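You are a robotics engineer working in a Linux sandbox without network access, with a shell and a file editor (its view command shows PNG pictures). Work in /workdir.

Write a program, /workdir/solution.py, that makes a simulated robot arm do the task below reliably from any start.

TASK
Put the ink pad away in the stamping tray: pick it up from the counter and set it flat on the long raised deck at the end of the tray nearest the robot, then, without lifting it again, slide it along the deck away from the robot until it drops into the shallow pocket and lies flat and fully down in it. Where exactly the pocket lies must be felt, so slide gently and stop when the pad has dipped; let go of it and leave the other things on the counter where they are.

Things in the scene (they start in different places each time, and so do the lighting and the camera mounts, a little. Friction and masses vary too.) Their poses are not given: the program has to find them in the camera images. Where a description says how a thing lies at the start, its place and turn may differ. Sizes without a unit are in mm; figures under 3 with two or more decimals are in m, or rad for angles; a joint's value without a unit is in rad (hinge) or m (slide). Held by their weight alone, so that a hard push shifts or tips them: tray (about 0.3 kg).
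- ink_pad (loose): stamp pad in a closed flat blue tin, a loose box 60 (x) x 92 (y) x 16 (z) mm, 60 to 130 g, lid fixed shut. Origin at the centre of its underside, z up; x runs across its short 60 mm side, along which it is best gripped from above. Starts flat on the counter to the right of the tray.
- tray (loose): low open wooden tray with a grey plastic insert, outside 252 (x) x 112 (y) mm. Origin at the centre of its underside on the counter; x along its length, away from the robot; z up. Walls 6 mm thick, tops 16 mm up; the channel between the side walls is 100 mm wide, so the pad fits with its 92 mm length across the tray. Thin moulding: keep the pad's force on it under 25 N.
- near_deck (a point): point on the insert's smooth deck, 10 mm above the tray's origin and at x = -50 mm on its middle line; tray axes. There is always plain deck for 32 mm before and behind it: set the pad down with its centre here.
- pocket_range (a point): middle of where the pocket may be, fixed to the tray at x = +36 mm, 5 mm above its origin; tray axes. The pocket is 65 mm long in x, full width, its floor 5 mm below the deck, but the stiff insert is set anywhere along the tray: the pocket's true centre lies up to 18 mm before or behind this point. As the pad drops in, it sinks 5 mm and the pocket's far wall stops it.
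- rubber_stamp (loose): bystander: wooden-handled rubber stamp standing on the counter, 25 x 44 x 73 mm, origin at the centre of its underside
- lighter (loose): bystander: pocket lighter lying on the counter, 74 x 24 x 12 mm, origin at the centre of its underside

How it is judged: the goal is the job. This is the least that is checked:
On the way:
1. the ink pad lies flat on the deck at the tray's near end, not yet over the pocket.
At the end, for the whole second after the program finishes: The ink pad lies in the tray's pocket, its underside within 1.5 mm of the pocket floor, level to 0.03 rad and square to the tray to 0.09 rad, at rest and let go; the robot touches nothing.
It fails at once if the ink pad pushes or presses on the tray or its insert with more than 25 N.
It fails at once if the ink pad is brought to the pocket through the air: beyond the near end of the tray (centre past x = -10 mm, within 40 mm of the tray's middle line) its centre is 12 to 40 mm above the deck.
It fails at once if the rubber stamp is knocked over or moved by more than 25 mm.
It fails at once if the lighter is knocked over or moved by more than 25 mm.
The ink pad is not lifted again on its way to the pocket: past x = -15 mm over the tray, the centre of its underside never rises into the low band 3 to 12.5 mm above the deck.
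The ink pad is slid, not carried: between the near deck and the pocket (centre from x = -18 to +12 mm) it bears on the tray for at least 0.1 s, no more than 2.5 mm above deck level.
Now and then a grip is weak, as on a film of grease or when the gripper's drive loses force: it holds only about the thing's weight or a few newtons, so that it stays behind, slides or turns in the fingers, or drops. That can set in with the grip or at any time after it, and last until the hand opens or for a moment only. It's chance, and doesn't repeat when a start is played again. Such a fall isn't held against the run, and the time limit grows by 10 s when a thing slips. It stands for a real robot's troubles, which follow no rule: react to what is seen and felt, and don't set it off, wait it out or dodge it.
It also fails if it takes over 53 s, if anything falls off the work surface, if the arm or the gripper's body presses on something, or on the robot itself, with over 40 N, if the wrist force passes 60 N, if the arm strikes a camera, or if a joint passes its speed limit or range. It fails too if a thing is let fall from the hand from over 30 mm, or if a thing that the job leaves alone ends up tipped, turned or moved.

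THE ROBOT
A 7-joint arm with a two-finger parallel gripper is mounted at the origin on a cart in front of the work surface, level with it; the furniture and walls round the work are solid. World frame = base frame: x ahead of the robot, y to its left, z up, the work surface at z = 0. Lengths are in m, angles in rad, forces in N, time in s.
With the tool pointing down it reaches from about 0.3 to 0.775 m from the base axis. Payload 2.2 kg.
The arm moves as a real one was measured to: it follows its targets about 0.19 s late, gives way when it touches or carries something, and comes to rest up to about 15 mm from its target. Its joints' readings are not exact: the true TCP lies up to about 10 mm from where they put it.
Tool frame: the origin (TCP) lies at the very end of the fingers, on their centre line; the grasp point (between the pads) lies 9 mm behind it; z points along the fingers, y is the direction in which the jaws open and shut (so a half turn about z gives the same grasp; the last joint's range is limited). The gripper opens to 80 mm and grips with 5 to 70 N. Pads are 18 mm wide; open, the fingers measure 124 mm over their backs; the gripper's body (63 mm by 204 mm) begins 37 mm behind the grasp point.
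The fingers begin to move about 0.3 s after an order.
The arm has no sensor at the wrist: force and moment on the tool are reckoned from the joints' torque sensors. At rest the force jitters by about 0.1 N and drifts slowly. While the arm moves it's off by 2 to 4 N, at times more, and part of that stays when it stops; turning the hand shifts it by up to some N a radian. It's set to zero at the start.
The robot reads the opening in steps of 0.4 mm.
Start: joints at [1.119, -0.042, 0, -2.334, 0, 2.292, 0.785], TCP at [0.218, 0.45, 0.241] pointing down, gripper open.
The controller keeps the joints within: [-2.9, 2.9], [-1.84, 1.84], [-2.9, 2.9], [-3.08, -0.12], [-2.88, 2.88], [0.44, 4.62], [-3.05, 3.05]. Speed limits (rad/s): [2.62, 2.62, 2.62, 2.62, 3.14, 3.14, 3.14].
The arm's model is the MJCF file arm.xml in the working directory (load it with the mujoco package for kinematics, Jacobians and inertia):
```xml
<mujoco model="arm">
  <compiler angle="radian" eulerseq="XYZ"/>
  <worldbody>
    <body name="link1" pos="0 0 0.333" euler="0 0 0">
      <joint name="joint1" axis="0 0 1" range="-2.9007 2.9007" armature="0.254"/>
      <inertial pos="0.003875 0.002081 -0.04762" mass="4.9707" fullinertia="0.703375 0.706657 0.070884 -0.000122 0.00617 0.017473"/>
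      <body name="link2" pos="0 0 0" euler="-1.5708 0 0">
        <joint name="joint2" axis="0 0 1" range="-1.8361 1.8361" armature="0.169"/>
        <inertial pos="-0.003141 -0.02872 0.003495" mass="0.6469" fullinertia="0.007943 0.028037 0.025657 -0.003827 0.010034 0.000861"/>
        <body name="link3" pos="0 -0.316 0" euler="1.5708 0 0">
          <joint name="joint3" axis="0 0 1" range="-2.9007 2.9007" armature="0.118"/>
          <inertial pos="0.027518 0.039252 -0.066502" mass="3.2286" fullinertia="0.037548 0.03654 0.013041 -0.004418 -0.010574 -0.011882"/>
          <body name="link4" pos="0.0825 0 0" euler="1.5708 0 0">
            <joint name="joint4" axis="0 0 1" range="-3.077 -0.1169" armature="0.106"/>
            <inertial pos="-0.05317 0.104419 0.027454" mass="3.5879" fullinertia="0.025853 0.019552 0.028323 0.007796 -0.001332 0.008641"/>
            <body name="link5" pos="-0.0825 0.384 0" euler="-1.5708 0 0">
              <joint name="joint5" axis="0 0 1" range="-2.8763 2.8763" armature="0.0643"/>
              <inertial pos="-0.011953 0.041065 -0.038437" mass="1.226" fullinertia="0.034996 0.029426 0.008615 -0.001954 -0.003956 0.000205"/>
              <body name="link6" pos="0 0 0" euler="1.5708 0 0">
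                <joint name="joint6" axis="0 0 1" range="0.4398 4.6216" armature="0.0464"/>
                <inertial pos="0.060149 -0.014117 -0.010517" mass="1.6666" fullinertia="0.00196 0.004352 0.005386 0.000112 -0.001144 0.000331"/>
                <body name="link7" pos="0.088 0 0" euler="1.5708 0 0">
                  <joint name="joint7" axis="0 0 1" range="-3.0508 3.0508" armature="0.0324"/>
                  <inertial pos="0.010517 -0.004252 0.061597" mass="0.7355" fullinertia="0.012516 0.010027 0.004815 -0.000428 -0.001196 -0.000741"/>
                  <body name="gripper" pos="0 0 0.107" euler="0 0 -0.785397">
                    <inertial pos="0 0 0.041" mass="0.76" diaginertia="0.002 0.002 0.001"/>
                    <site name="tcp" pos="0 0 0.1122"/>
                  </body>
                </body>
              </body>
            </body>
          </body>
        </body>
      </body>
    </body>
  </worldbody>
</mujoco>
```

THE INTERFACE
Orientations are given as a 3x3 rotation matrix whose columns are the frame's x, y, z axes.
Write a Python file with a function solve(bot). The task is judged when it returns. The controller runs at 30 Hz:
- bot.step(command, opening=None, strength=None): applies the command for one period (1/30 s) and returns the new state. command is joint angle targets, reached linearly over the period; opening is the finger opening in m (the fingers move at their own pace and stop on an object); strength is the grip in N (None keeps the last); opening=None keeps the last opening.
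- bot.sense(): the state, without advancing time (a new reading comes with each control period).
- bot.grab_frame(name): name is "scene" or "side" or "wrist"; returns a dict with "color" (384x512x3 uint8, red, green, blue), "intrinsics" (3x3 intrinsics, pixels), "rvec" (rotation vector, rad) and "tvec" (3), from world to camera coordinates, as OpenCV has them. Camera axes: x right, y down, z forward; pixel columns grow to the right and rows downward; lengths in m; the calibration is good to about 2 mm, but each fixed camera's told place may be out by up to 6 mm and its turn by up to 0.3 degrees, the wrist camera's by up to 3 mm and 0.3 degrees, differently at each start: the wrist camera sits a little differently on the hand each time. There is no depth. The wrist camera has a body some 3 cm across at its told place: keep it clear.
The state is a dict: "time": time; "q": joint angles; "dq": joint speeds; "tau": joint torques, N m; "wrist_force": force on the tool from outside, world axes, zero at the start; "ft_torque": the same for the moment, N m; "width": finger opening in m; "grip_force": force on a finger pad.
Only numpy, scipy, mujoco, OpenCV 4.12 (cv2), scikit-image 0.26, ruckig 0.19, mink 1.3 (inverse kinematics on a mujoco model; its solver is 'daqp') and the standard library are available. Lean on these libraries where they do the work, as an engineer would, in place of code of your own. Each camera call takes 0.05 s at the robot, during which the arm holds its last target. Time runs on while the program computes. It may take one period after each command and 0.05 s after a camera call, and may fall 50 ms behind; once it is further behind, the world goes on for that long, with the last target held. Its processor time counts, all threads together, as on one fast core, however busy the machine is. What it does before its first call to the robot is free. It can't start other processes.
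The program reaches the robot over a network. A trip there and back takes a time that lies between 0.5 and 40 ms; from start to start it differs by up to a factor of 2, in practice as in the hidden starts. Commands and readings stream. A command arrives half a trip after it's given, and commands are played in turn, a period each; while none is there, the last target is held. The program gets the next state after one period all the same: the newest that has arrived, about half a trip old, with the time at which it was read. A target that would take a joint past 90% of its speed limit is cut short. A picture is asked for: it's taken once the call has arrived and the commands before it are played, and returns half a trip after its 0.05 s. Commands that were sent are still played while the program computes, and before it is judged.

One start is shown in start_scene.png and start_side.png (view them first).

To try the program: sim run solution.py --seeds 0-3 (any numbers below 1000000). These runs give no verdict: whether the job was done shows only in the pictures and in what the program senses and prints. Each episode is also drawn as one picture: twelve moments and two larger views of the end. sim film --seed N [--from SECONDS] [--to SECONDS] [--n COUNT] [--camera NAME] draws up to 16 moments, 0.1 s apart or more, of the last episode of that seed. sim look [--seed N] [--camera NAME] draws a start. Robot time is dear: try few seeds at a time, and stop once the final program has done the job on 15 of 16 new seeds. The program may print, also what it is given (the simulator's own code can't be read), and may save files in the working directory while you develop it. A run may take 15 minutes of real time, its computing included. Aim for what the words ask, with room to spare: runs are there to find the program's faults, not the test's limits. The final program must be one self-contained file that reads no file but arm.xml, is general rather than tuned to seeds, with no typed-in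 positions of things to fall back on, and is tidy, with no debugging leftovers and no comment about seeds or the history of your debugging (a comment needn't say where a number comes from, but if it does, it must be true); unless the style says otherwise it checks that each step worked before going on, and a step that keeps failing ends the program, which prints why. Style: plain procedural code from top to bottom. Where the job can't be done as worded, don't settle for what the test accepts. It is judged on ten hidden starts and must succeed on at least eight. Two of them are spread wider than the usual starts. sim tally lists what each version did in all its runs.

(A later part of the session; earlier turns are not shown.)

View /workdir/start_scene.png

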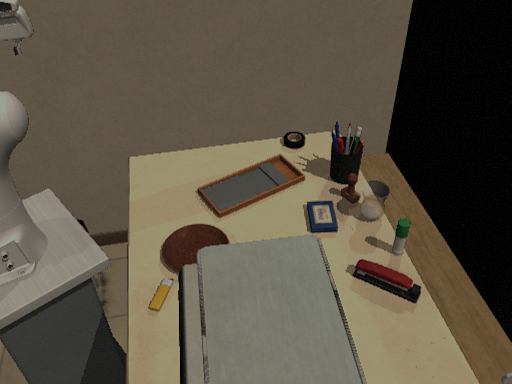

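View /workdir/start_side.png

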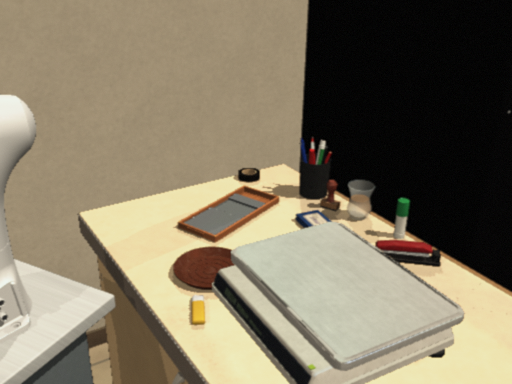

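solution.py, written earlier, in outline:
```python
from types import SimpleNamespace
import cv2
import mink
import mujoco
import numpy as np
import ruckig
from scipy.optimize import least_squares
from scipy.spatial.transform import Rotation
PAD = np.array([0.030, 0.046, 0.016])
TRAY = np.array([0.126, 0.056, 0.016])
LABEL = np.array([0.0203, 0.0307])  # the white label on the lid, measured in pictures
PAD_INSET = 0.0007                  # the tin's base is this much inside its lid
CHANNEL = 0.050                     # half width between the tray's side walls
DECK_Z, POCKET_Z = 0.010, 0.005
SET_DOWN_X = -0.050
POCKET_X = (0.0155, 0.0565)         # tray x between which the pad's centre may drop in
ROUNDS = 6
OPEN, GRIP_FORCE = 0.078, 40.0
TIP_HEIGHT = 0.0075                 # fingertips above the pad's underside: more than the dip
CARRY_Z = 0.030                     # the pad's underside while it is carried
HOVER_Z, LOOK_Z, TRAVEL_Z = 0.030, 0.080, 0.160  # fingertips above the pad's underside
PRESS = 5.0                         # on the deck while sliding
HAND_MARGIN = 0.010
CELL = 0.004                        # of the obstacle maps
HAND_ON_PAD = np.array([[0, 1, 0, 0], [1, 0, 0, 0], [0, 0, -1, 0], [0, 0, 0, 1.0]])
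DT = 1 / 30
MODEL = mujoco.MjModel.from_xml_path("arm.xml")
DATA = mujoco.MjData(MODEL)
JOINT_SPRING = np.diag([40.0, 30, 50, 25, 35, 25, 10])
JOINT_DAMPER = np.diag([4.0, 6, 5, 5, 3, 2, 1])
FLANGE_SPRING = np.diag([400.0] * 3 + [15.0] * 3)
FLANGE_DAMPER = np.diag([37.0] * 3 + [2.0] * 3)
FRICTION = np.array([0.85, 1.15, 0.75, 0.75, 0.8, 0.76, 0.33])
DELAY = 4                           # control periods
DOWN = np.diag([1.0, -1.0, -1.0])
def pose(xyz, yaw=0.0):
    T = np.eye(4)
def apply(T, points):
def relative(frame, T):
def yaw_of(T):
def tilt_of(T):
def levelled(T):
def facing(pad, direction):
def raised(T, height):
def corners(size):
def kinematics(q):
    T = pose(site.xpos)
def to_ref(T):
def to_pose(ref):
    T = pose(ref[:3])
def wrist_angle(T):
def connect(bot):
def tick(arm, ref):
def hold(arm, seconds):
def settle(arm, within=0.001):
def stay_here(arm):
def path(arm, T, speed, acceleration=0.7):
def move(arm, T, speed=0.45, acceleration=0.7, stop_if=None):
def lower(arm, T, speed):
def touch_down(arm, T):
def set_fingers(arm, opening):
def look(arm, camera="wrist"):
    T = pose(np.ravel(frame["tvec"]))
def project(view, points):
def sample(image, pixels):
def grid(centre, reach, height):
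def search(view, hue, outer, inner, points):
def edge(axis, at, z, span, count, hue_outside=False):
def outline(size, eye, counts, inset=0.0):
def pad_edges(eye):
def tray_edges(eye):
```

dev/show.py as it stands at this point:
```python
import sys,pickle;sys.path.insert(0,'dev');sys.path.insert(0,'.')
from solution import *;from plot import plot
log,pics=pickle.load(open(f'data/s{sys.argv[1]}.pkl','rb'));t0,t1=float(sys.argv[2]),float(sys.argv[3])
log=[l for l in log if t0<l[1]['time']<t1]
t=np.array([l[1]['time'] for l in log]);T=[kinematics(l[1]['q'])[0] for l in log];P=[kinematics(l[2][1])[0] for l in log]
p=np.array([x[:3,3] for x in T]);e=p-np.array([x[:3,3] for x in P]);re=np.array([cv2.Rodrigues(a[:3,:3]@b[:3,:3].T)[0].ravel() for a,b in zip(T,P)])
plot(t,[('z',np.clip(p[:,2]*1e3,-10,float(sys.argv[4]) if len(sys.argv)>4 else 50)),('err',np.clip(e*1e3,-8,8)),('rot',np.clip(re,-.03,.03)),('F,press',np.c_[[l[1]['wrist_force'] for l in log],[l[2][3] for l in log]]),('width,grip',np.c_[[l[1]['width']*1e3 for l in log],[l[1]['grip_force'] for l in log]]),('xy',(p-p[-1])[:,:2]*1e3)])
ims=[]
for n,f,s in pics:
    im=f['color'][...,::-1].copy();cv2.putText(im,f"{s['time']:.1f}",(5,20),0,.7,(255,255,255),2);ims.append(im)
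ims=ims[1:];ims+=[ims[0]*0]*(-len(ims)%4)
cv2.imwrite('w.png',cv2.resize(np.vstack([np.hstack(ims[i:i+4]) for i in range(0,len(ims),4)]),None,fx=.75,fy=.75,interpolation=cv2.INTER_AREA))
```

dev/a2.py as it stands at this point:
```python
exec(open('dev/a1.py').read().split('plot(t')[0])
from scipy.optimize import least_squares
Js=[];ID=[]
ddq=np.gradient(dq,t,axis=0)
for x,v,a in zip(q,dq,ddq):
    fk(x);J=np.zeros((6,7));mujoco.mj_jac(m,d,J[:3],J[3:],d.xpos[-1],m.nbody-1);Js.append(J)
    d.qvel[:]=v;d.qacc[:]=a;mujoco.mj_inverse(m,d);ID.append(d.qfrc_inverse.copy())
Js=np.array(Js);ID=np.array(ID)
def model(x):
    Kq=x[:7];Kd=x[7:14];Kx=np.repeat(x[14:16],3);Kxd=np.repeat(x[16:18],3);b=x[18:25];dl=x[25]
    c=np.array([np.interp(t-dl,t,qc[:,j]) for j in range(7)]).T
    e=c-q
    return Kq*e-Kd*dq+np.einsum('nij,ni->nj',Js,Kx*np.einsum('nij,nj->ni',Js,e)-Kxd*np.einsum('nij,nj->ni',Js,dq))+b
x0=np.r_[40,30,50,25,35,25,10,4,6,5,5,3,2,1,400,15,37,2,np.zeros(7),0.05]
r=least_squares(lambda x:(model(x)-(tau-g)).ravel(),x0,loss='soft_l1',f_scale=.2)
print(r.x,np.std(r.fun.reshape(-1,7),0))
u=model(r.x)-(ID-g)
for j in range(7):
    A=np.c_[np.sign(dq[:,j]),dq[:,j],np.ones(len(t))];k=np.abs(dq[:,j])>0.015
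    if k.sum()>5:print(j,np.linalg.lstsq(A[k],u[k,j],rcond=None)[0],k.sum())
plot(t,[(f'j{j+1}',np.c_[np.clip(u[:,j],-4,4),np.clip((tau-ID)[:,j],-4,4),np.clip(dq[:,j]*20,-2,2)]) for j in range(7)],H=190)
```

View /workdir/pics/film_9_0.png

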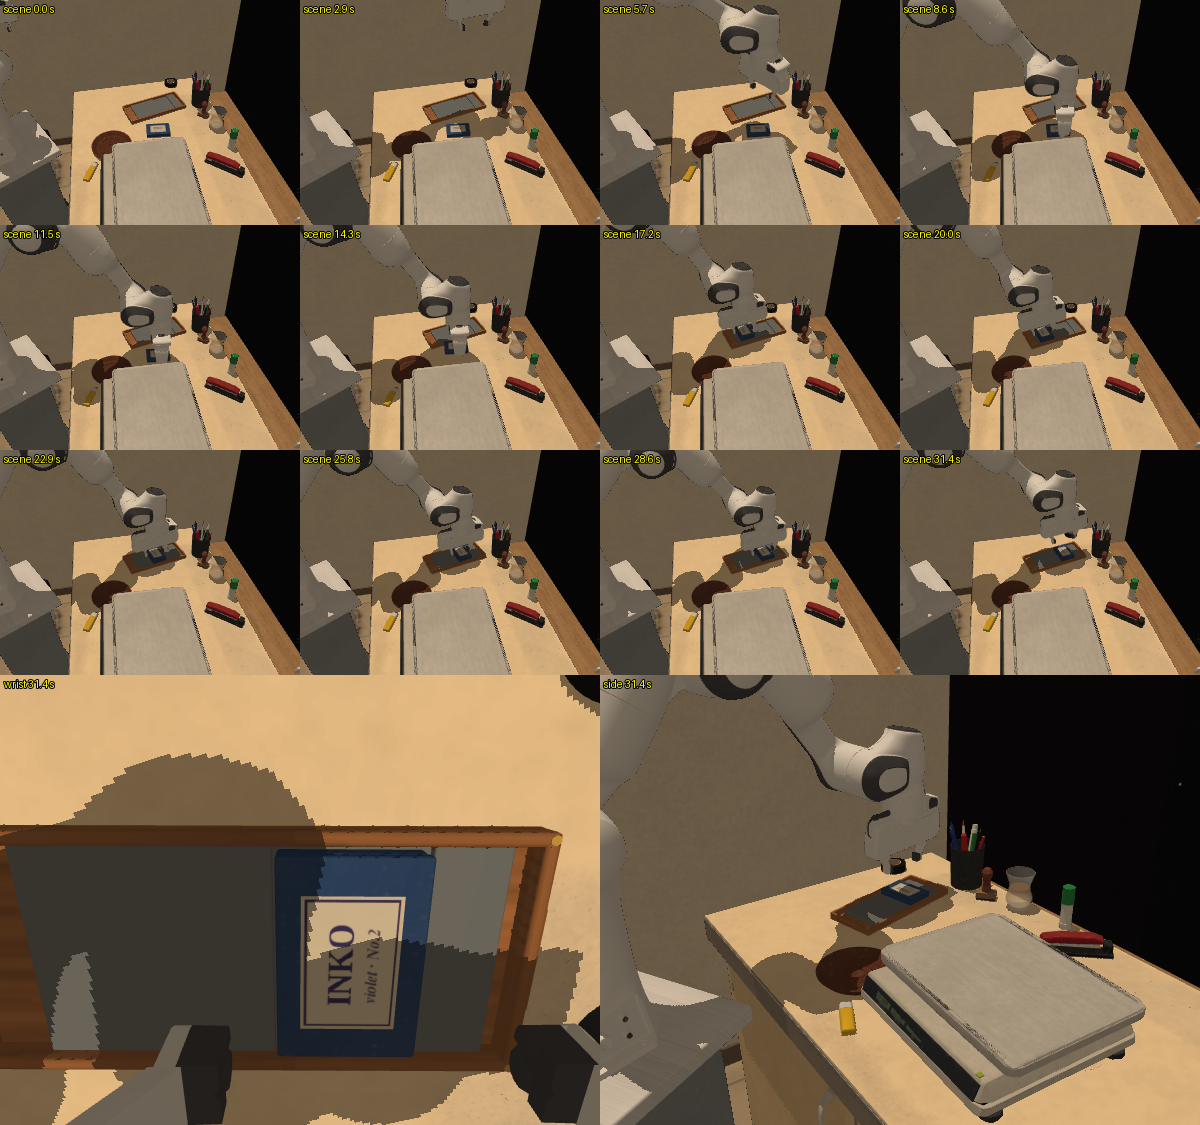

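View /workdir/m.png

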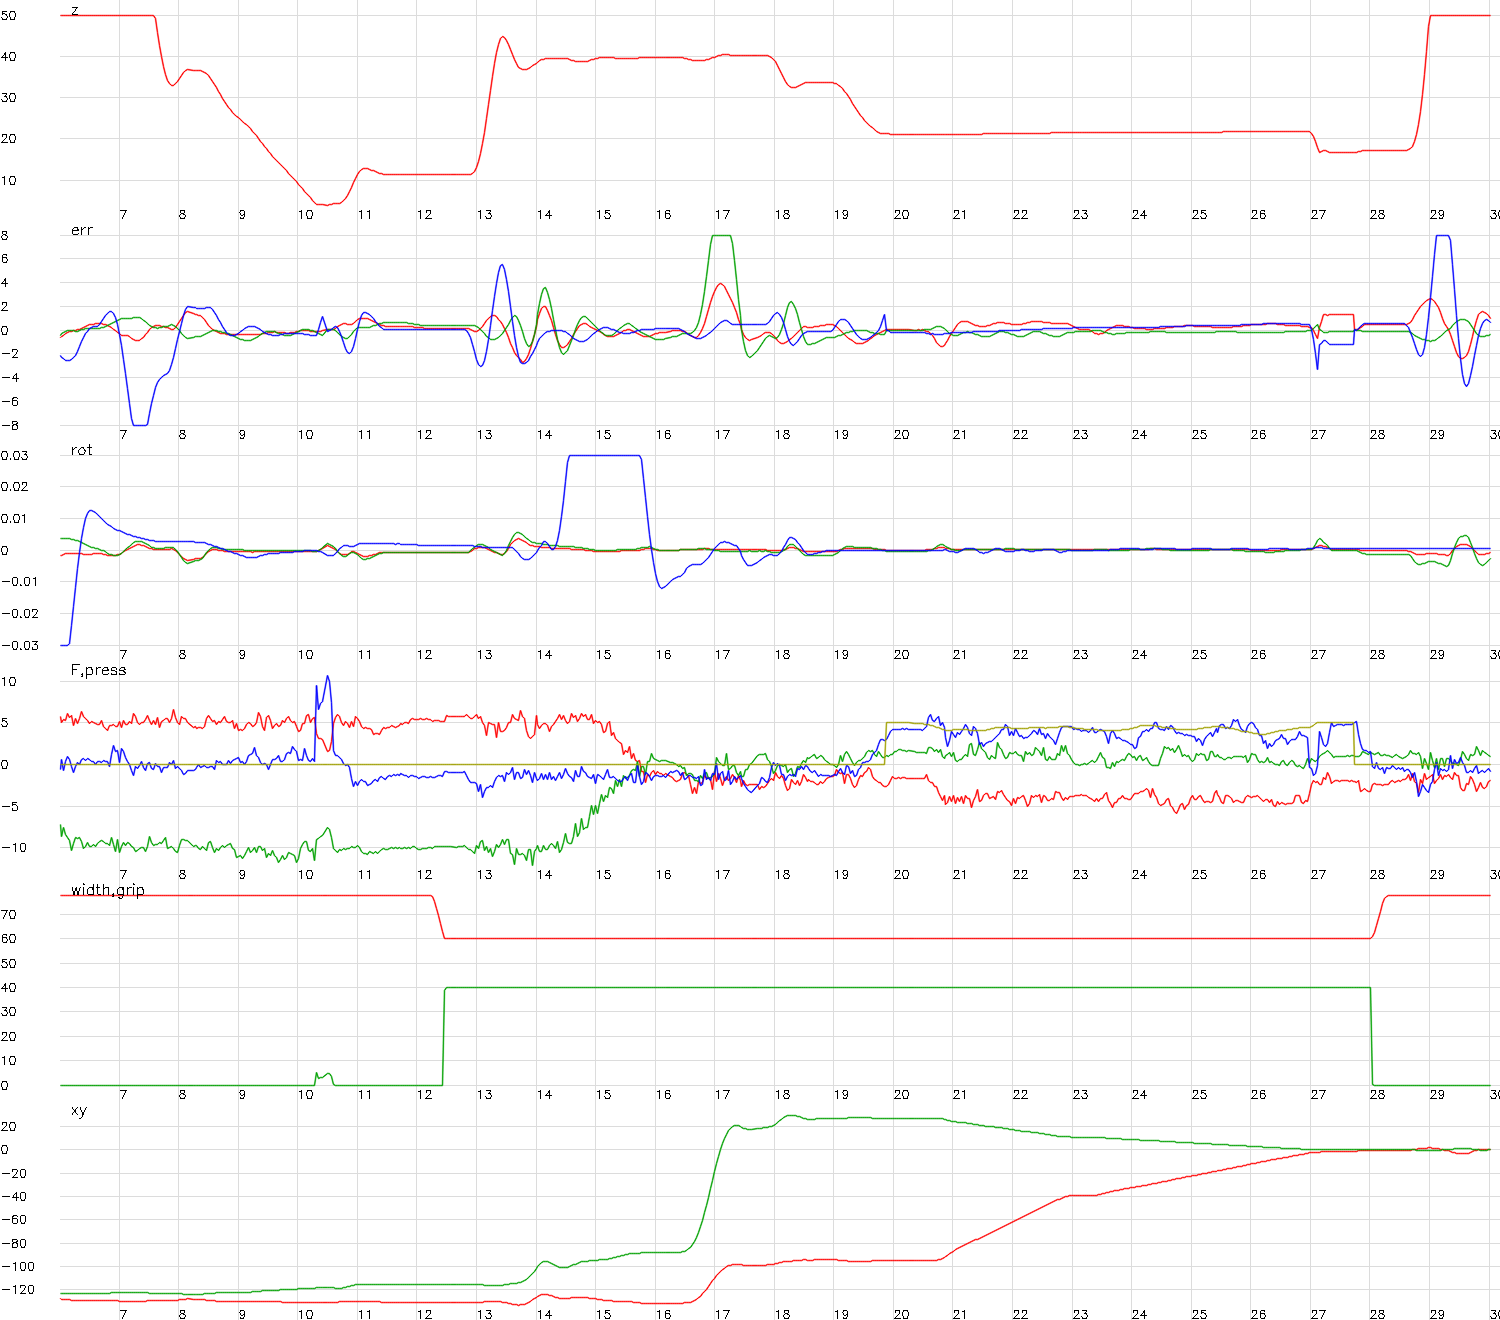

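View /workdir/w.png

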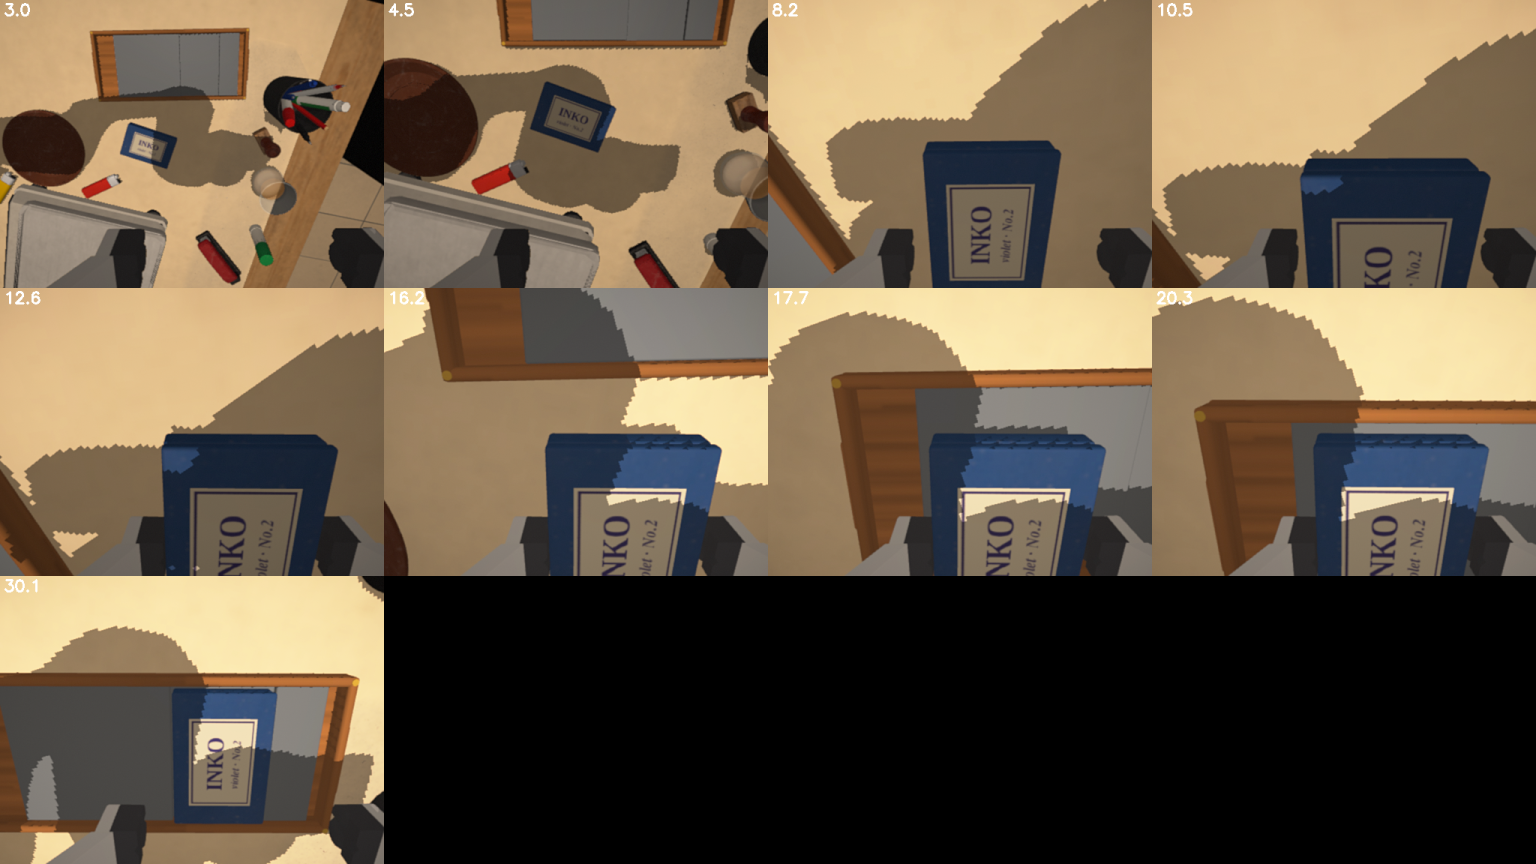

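```bash
cd /workdir; cat > dev/a10.py <<'E'
import sys,pickle;sys.path.insert(0,'dev');sys.path.insert(0,'.')
from solution import *
import solution as S
np.set_printoptions(precision=2,suppress=True,linewidth=170)
def view_of(p):
    n,f,s=p
    arm=SimpleNamespace(bot=SimpleNamespace(grab_frame=lambda c:f,sense=lambda:s),camera_shift=None);v=look(arm,n);v.tcp=arm.tcp;v.t=s['time'];return v
def sh(T):return None if T is None else (T[:3,3]*1e3,Rotation.from_matrix(T[:3,:3]).as_euler('xyz')*1e3)
def resid(v,hue,T,edges):
    P,uv,n,_=match_edges(v,hue,T,edges,0.0015);r=((project(v,apply(T,P))-uv)*n).sum(1);o=[]
    for e,N in edges(apply(np.linalg.inv(T),v.eye)):
        k=np.array([(np.abs(e-p).sum(1)<1e-9).any() for p in P]);a=np.argmax(np.abs(N[0]))
        if k.sum()>3:o.append(f"{'xy'[a]}{e[0,a]*1e3:.0f}z{e[0,2]*1e3:.0f}:{np.median(r[k]):.2f}({k.sum()})")
    return ' '.join(o)
if __name__=='__main__':
  log,pics=pickle.load(open(f'data/s{sys.argv[1]}.pkl','rb'));V=[view_of(p) for p in pics]
  tray=fit_tray(V[1],search_tray(V[1],search_tray(V[0],(.4,0),.6)[:2,3],.22),True);pad=None
  for v in V[1:]:
    print('t',round(v.t,1))
    for h in (False,True):
        T=fit_tray(v,tray,h)
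        if T is not None:print('  tray',h,sh(T),resid(v,'wood',T,tray_edges))
    if pad is None or v.tcp[2,3]>.06:pad=find_pad(v,v.tcp[:2,3],.3)
    else:
        T=fit_pad(v,pad);pad=T if T is not None else fit_pad(v,v.tcp@held)
    held=relative(v.tcp,pad)
    print('  pad',sh(pad),resid(v,'blue',pad,pad_edges))
E
python dev/a10.py 0
cat > dev/a11.py <<'E'
import sys,pickle;sys.path.insert(0,'dev');sys.path.insert(0,'.')
from solution import *
np.set_printoptions(precision=3,suppress=True,linewidth=170)
for sd in sys.argv[1:]:
  log,pics=pickle.load(open(f'data/s{sd}.pkl','rb'))
  t=np.array([l[1]['time'] for l in log]);qc=np.array([l[0] for l in log]);q=np.array([l[1]['q'] for l in log]);dq=np.array([l[1]['dq'] for l in log]);tau=np.array([l[1]['tau'] for l in log]);W=np.array([np.r_[l[1]['wrist_force'],l[1]['ft_torque']] for l in log])
  J=np.array([kinematics(x)[2] for x in q]);C=[]
  for x,v in zip(q,dq):DATA.qpos[:]=x;DATA.qvel[:]=v;mujoco.mj_forward(MODEL,DATA);C.append(DATA.qfrc_bias.copy())
  tc=tau+np.einsum('nij,ni->nj',J,W)-C
  K=JOINT_SPRING+np.einsum('nij,ik,nkl->njl',J,FLANGE_SPRING,J);Bx=np.einsum('nij,ik,nkl->njl',J,FLANGE_DAMPER,J)
  k=(np.array([l[1]['grip_force'] for l in log])==0)
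  def res(x):
    c=np.array([np.interp(t-x[0],t,qc[:,j]) for j in range(7)]).T
    return (x[1]*np.einsum('nij,nj->ni',K,c-q)-x[2]*dq@JOINT_DAMPER-x[3]*np.einsum('nij,nj->ni',Bx,dq)-tc)[k].ravel()
  r=least_squares(res,[.09,1,1,1],loss='soft_l1',f_scale=.1);print(sd,r.x,np.median(np.abs(r.fun)))
E
python dev/a11.py 0
```

```text
t 3.0
  tray False (array([ 565.14, -226.85,    2.38]), array([  -0.  ,   -0.  , -296.73])) x-126z16:-0.12(24) x126z16:-0.04(24) y-56z16:0.04(50) y56z16:-0.00(50) y-50z10:-0.14(16) y50z10:-0.24(16)
  tray True (array([ 565.14, -226.84,    2.38]), array([  -0.  ,   -0.  , -296.72])) x-126z16:-0.12(24) x126z16:-0.05(24) y-56z16:0.04(50) y56z16:-0.00(50) y-50z10:-0.13(16) y50z10:-0.24(16)
  pad (array([ 478.65, -347.71,    1.02]), array([-38.28,   9.2 , 930.99])) x-30z16:-0.16(30) x29z0:-0.31(30) y-46z16:0.14(12) y46z16:0.29(12) x-20z16:0.06(20) x20z16:-0.14(20) y-31z16:-0.28(20) y31z16:-0.11(20)
t 4.5
  tray False (array([ 564.62, -222.52,    2.38]), array([  -0.  ,    0.  , -292.56])) x-126z16:0.95(10) x126z16:0.25(10) y-56z0:-0.08(50) y-50z16:0.02(40)
  tray True (array([ 565.05, -222.62,    1.27]), array([  -0.  ,   -0.  , -292.62])) x-126z16:0.13(10) x126z16:0.07(10) y-56z0:-0.01(50) y-50z16:0.03(40)
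  pad (array([ 480.17, -341.66,    5.28]), array([ 55.04,   7.15, 914.31])) x-30z16:-0.08(30) x29z0:-0.16(30) y-46z16:0.76(12) y46z16:0.70(12) x-20z16:0.34(20) x20z16:0.10(20) y-31z16:0.01(20) y31z16:0.06(20)
t 8.2
  pad (array([ 479.59, -335.7 ,    4.08]), array([-16.14,  12.88, 932.39])) x-30z16:-0.11(27) x30z16:0.06(27) y-45z0:-0.18(12) x-20z16:-0.14(20) x20z16:0.09(20) y-31z16:-0.14(20) y31z16:0.01(20)
t 10.5
  pad (array([ 479.86, -335.12,    4.01]), array([-18.24,   6.48, 933.86])) x-30z16:0.07(15) x30z16:0.10(15) y-45z0:-0.38(12) x-20z16:0.04(10) x20z16:0.11(10) y-31z16:-0.18(20)
t 12.6
  pad (array([ 479.6 , -335.73,    4.27]), array([-15.11,   5.77, 934.32])) x-30z16:-0.08(19) x30z16:0.01(19) y-45z0:-0.43(12) x-20z16:-0.03(14) x20z16:-0.04(14) y-31z16:-0.22(20)
t 16.2
  tray False (array([ 567.96, -218.46,    2.38]), array([  -0.  ,   -0.  , -285.65])) x-126z16:0.04(8) y-56z16:-0.17(27) y-50z10:-0.74(16)
  tray True (array([ 571.07, -218.53,    8.45]), array([  -0.  ,   -0.  , -285.94])) x-126z16:-0.03(7) y-56z16:0.02(26) y-50z10:-0.00(16)
  pad (array([ 484.29, -319.9 ,   32.62]), array([ -16.42,    6.64, 2833.75])) x-30z16:0.03(19) x30z16:0.06(19) y-45z0:-0.35(12) x-20z16:-0.05(14) x20z16:-0.04(14) y-31z16:-0.14(20)
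t 17.7
  tray False (array([ 569.16, -218.46,    2.38]), array([  -0. ,   -0. , -281.6])) x-126z16:0.30(22) y56z0:0.71(29) y-50z10:-2.08(5) y50z16:0.70(23)
  tray True (array([ 563.93, -218.67,   -7.62]), array([  -0.  ,   -0.  , -286.48])) x-126z16:0.67(24) y-56z16:0.21(5) y56z0:0.03(32) y50z16:0.01(26)
  pad (array([ 516.48, -214.22,   32.99]), array([ -17.75,    9.04, 2841.3 ])) x-30z16:-0.03(19) x30z16:-0.02(19) y-45z0:-0.34(12) x-20z16:-0.04(14) x20z16:-0.09(14) y-31z16:-0.14(20)
t 20.3
  tray False (array([ 569.24, -218.89,    2.38]), array([  -0.  ,   -0.  , -285.71])) x-126z16:0.13(17) y56z0:0.11(27) y50z16:3.12(21)
  tray True (array([ 584.  , -217.74,   25.91]), array([  -0.  ,   -0.  , -286.25])) x-126z16:0.09(13) y56z0:0.01(21) y50z16:0.00(9)
  pad (array([ 521.18, -204.96,   14.06]), array([   1.27,    9.02, 2859.65])) x-30z16:-0.09(19) x30z16:0.04(19) y-45z0:-0.26(12) x-20z16:-0.07(14) x20z16:-0.09(14) y-31z16:-0.12(20)
t 30.1
  tray False (array([ 570.33, -222.29,    2.38]), array([  -0.  ,   -0.  , -287.55])) x126z16:0.06(24) y-56z16:-1.79(40) y56z0:-0.10(44) y-50z10:1.37(10) y50z16:1.98(40)
  tray True (array([ 569.4 , -221.5 ,    4.23]), array([  -0.  ,   -0.  , -289.29])) x126z16:-0.02(24) y-56z16:-0.02(40) y56z0:0.16(43) y-50z10:0.02(10) y50z16:1.55(40)
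  pad (array([ 614.97, -232.58,    9.75]), array([   5.02,  -15.16, -287.41])) x-30z16:-0.06(30) x30z16:-0.18(30) y-46z16:0.58(12) y45z0:0.07(12) x-20z16:-0.10(20) x20z16:-0.19(20) y-31z16:0.12(20) y31z16:-0.05(20)
0 [0.084 0.964 1.055 0.859] 0.06636856785050593
```

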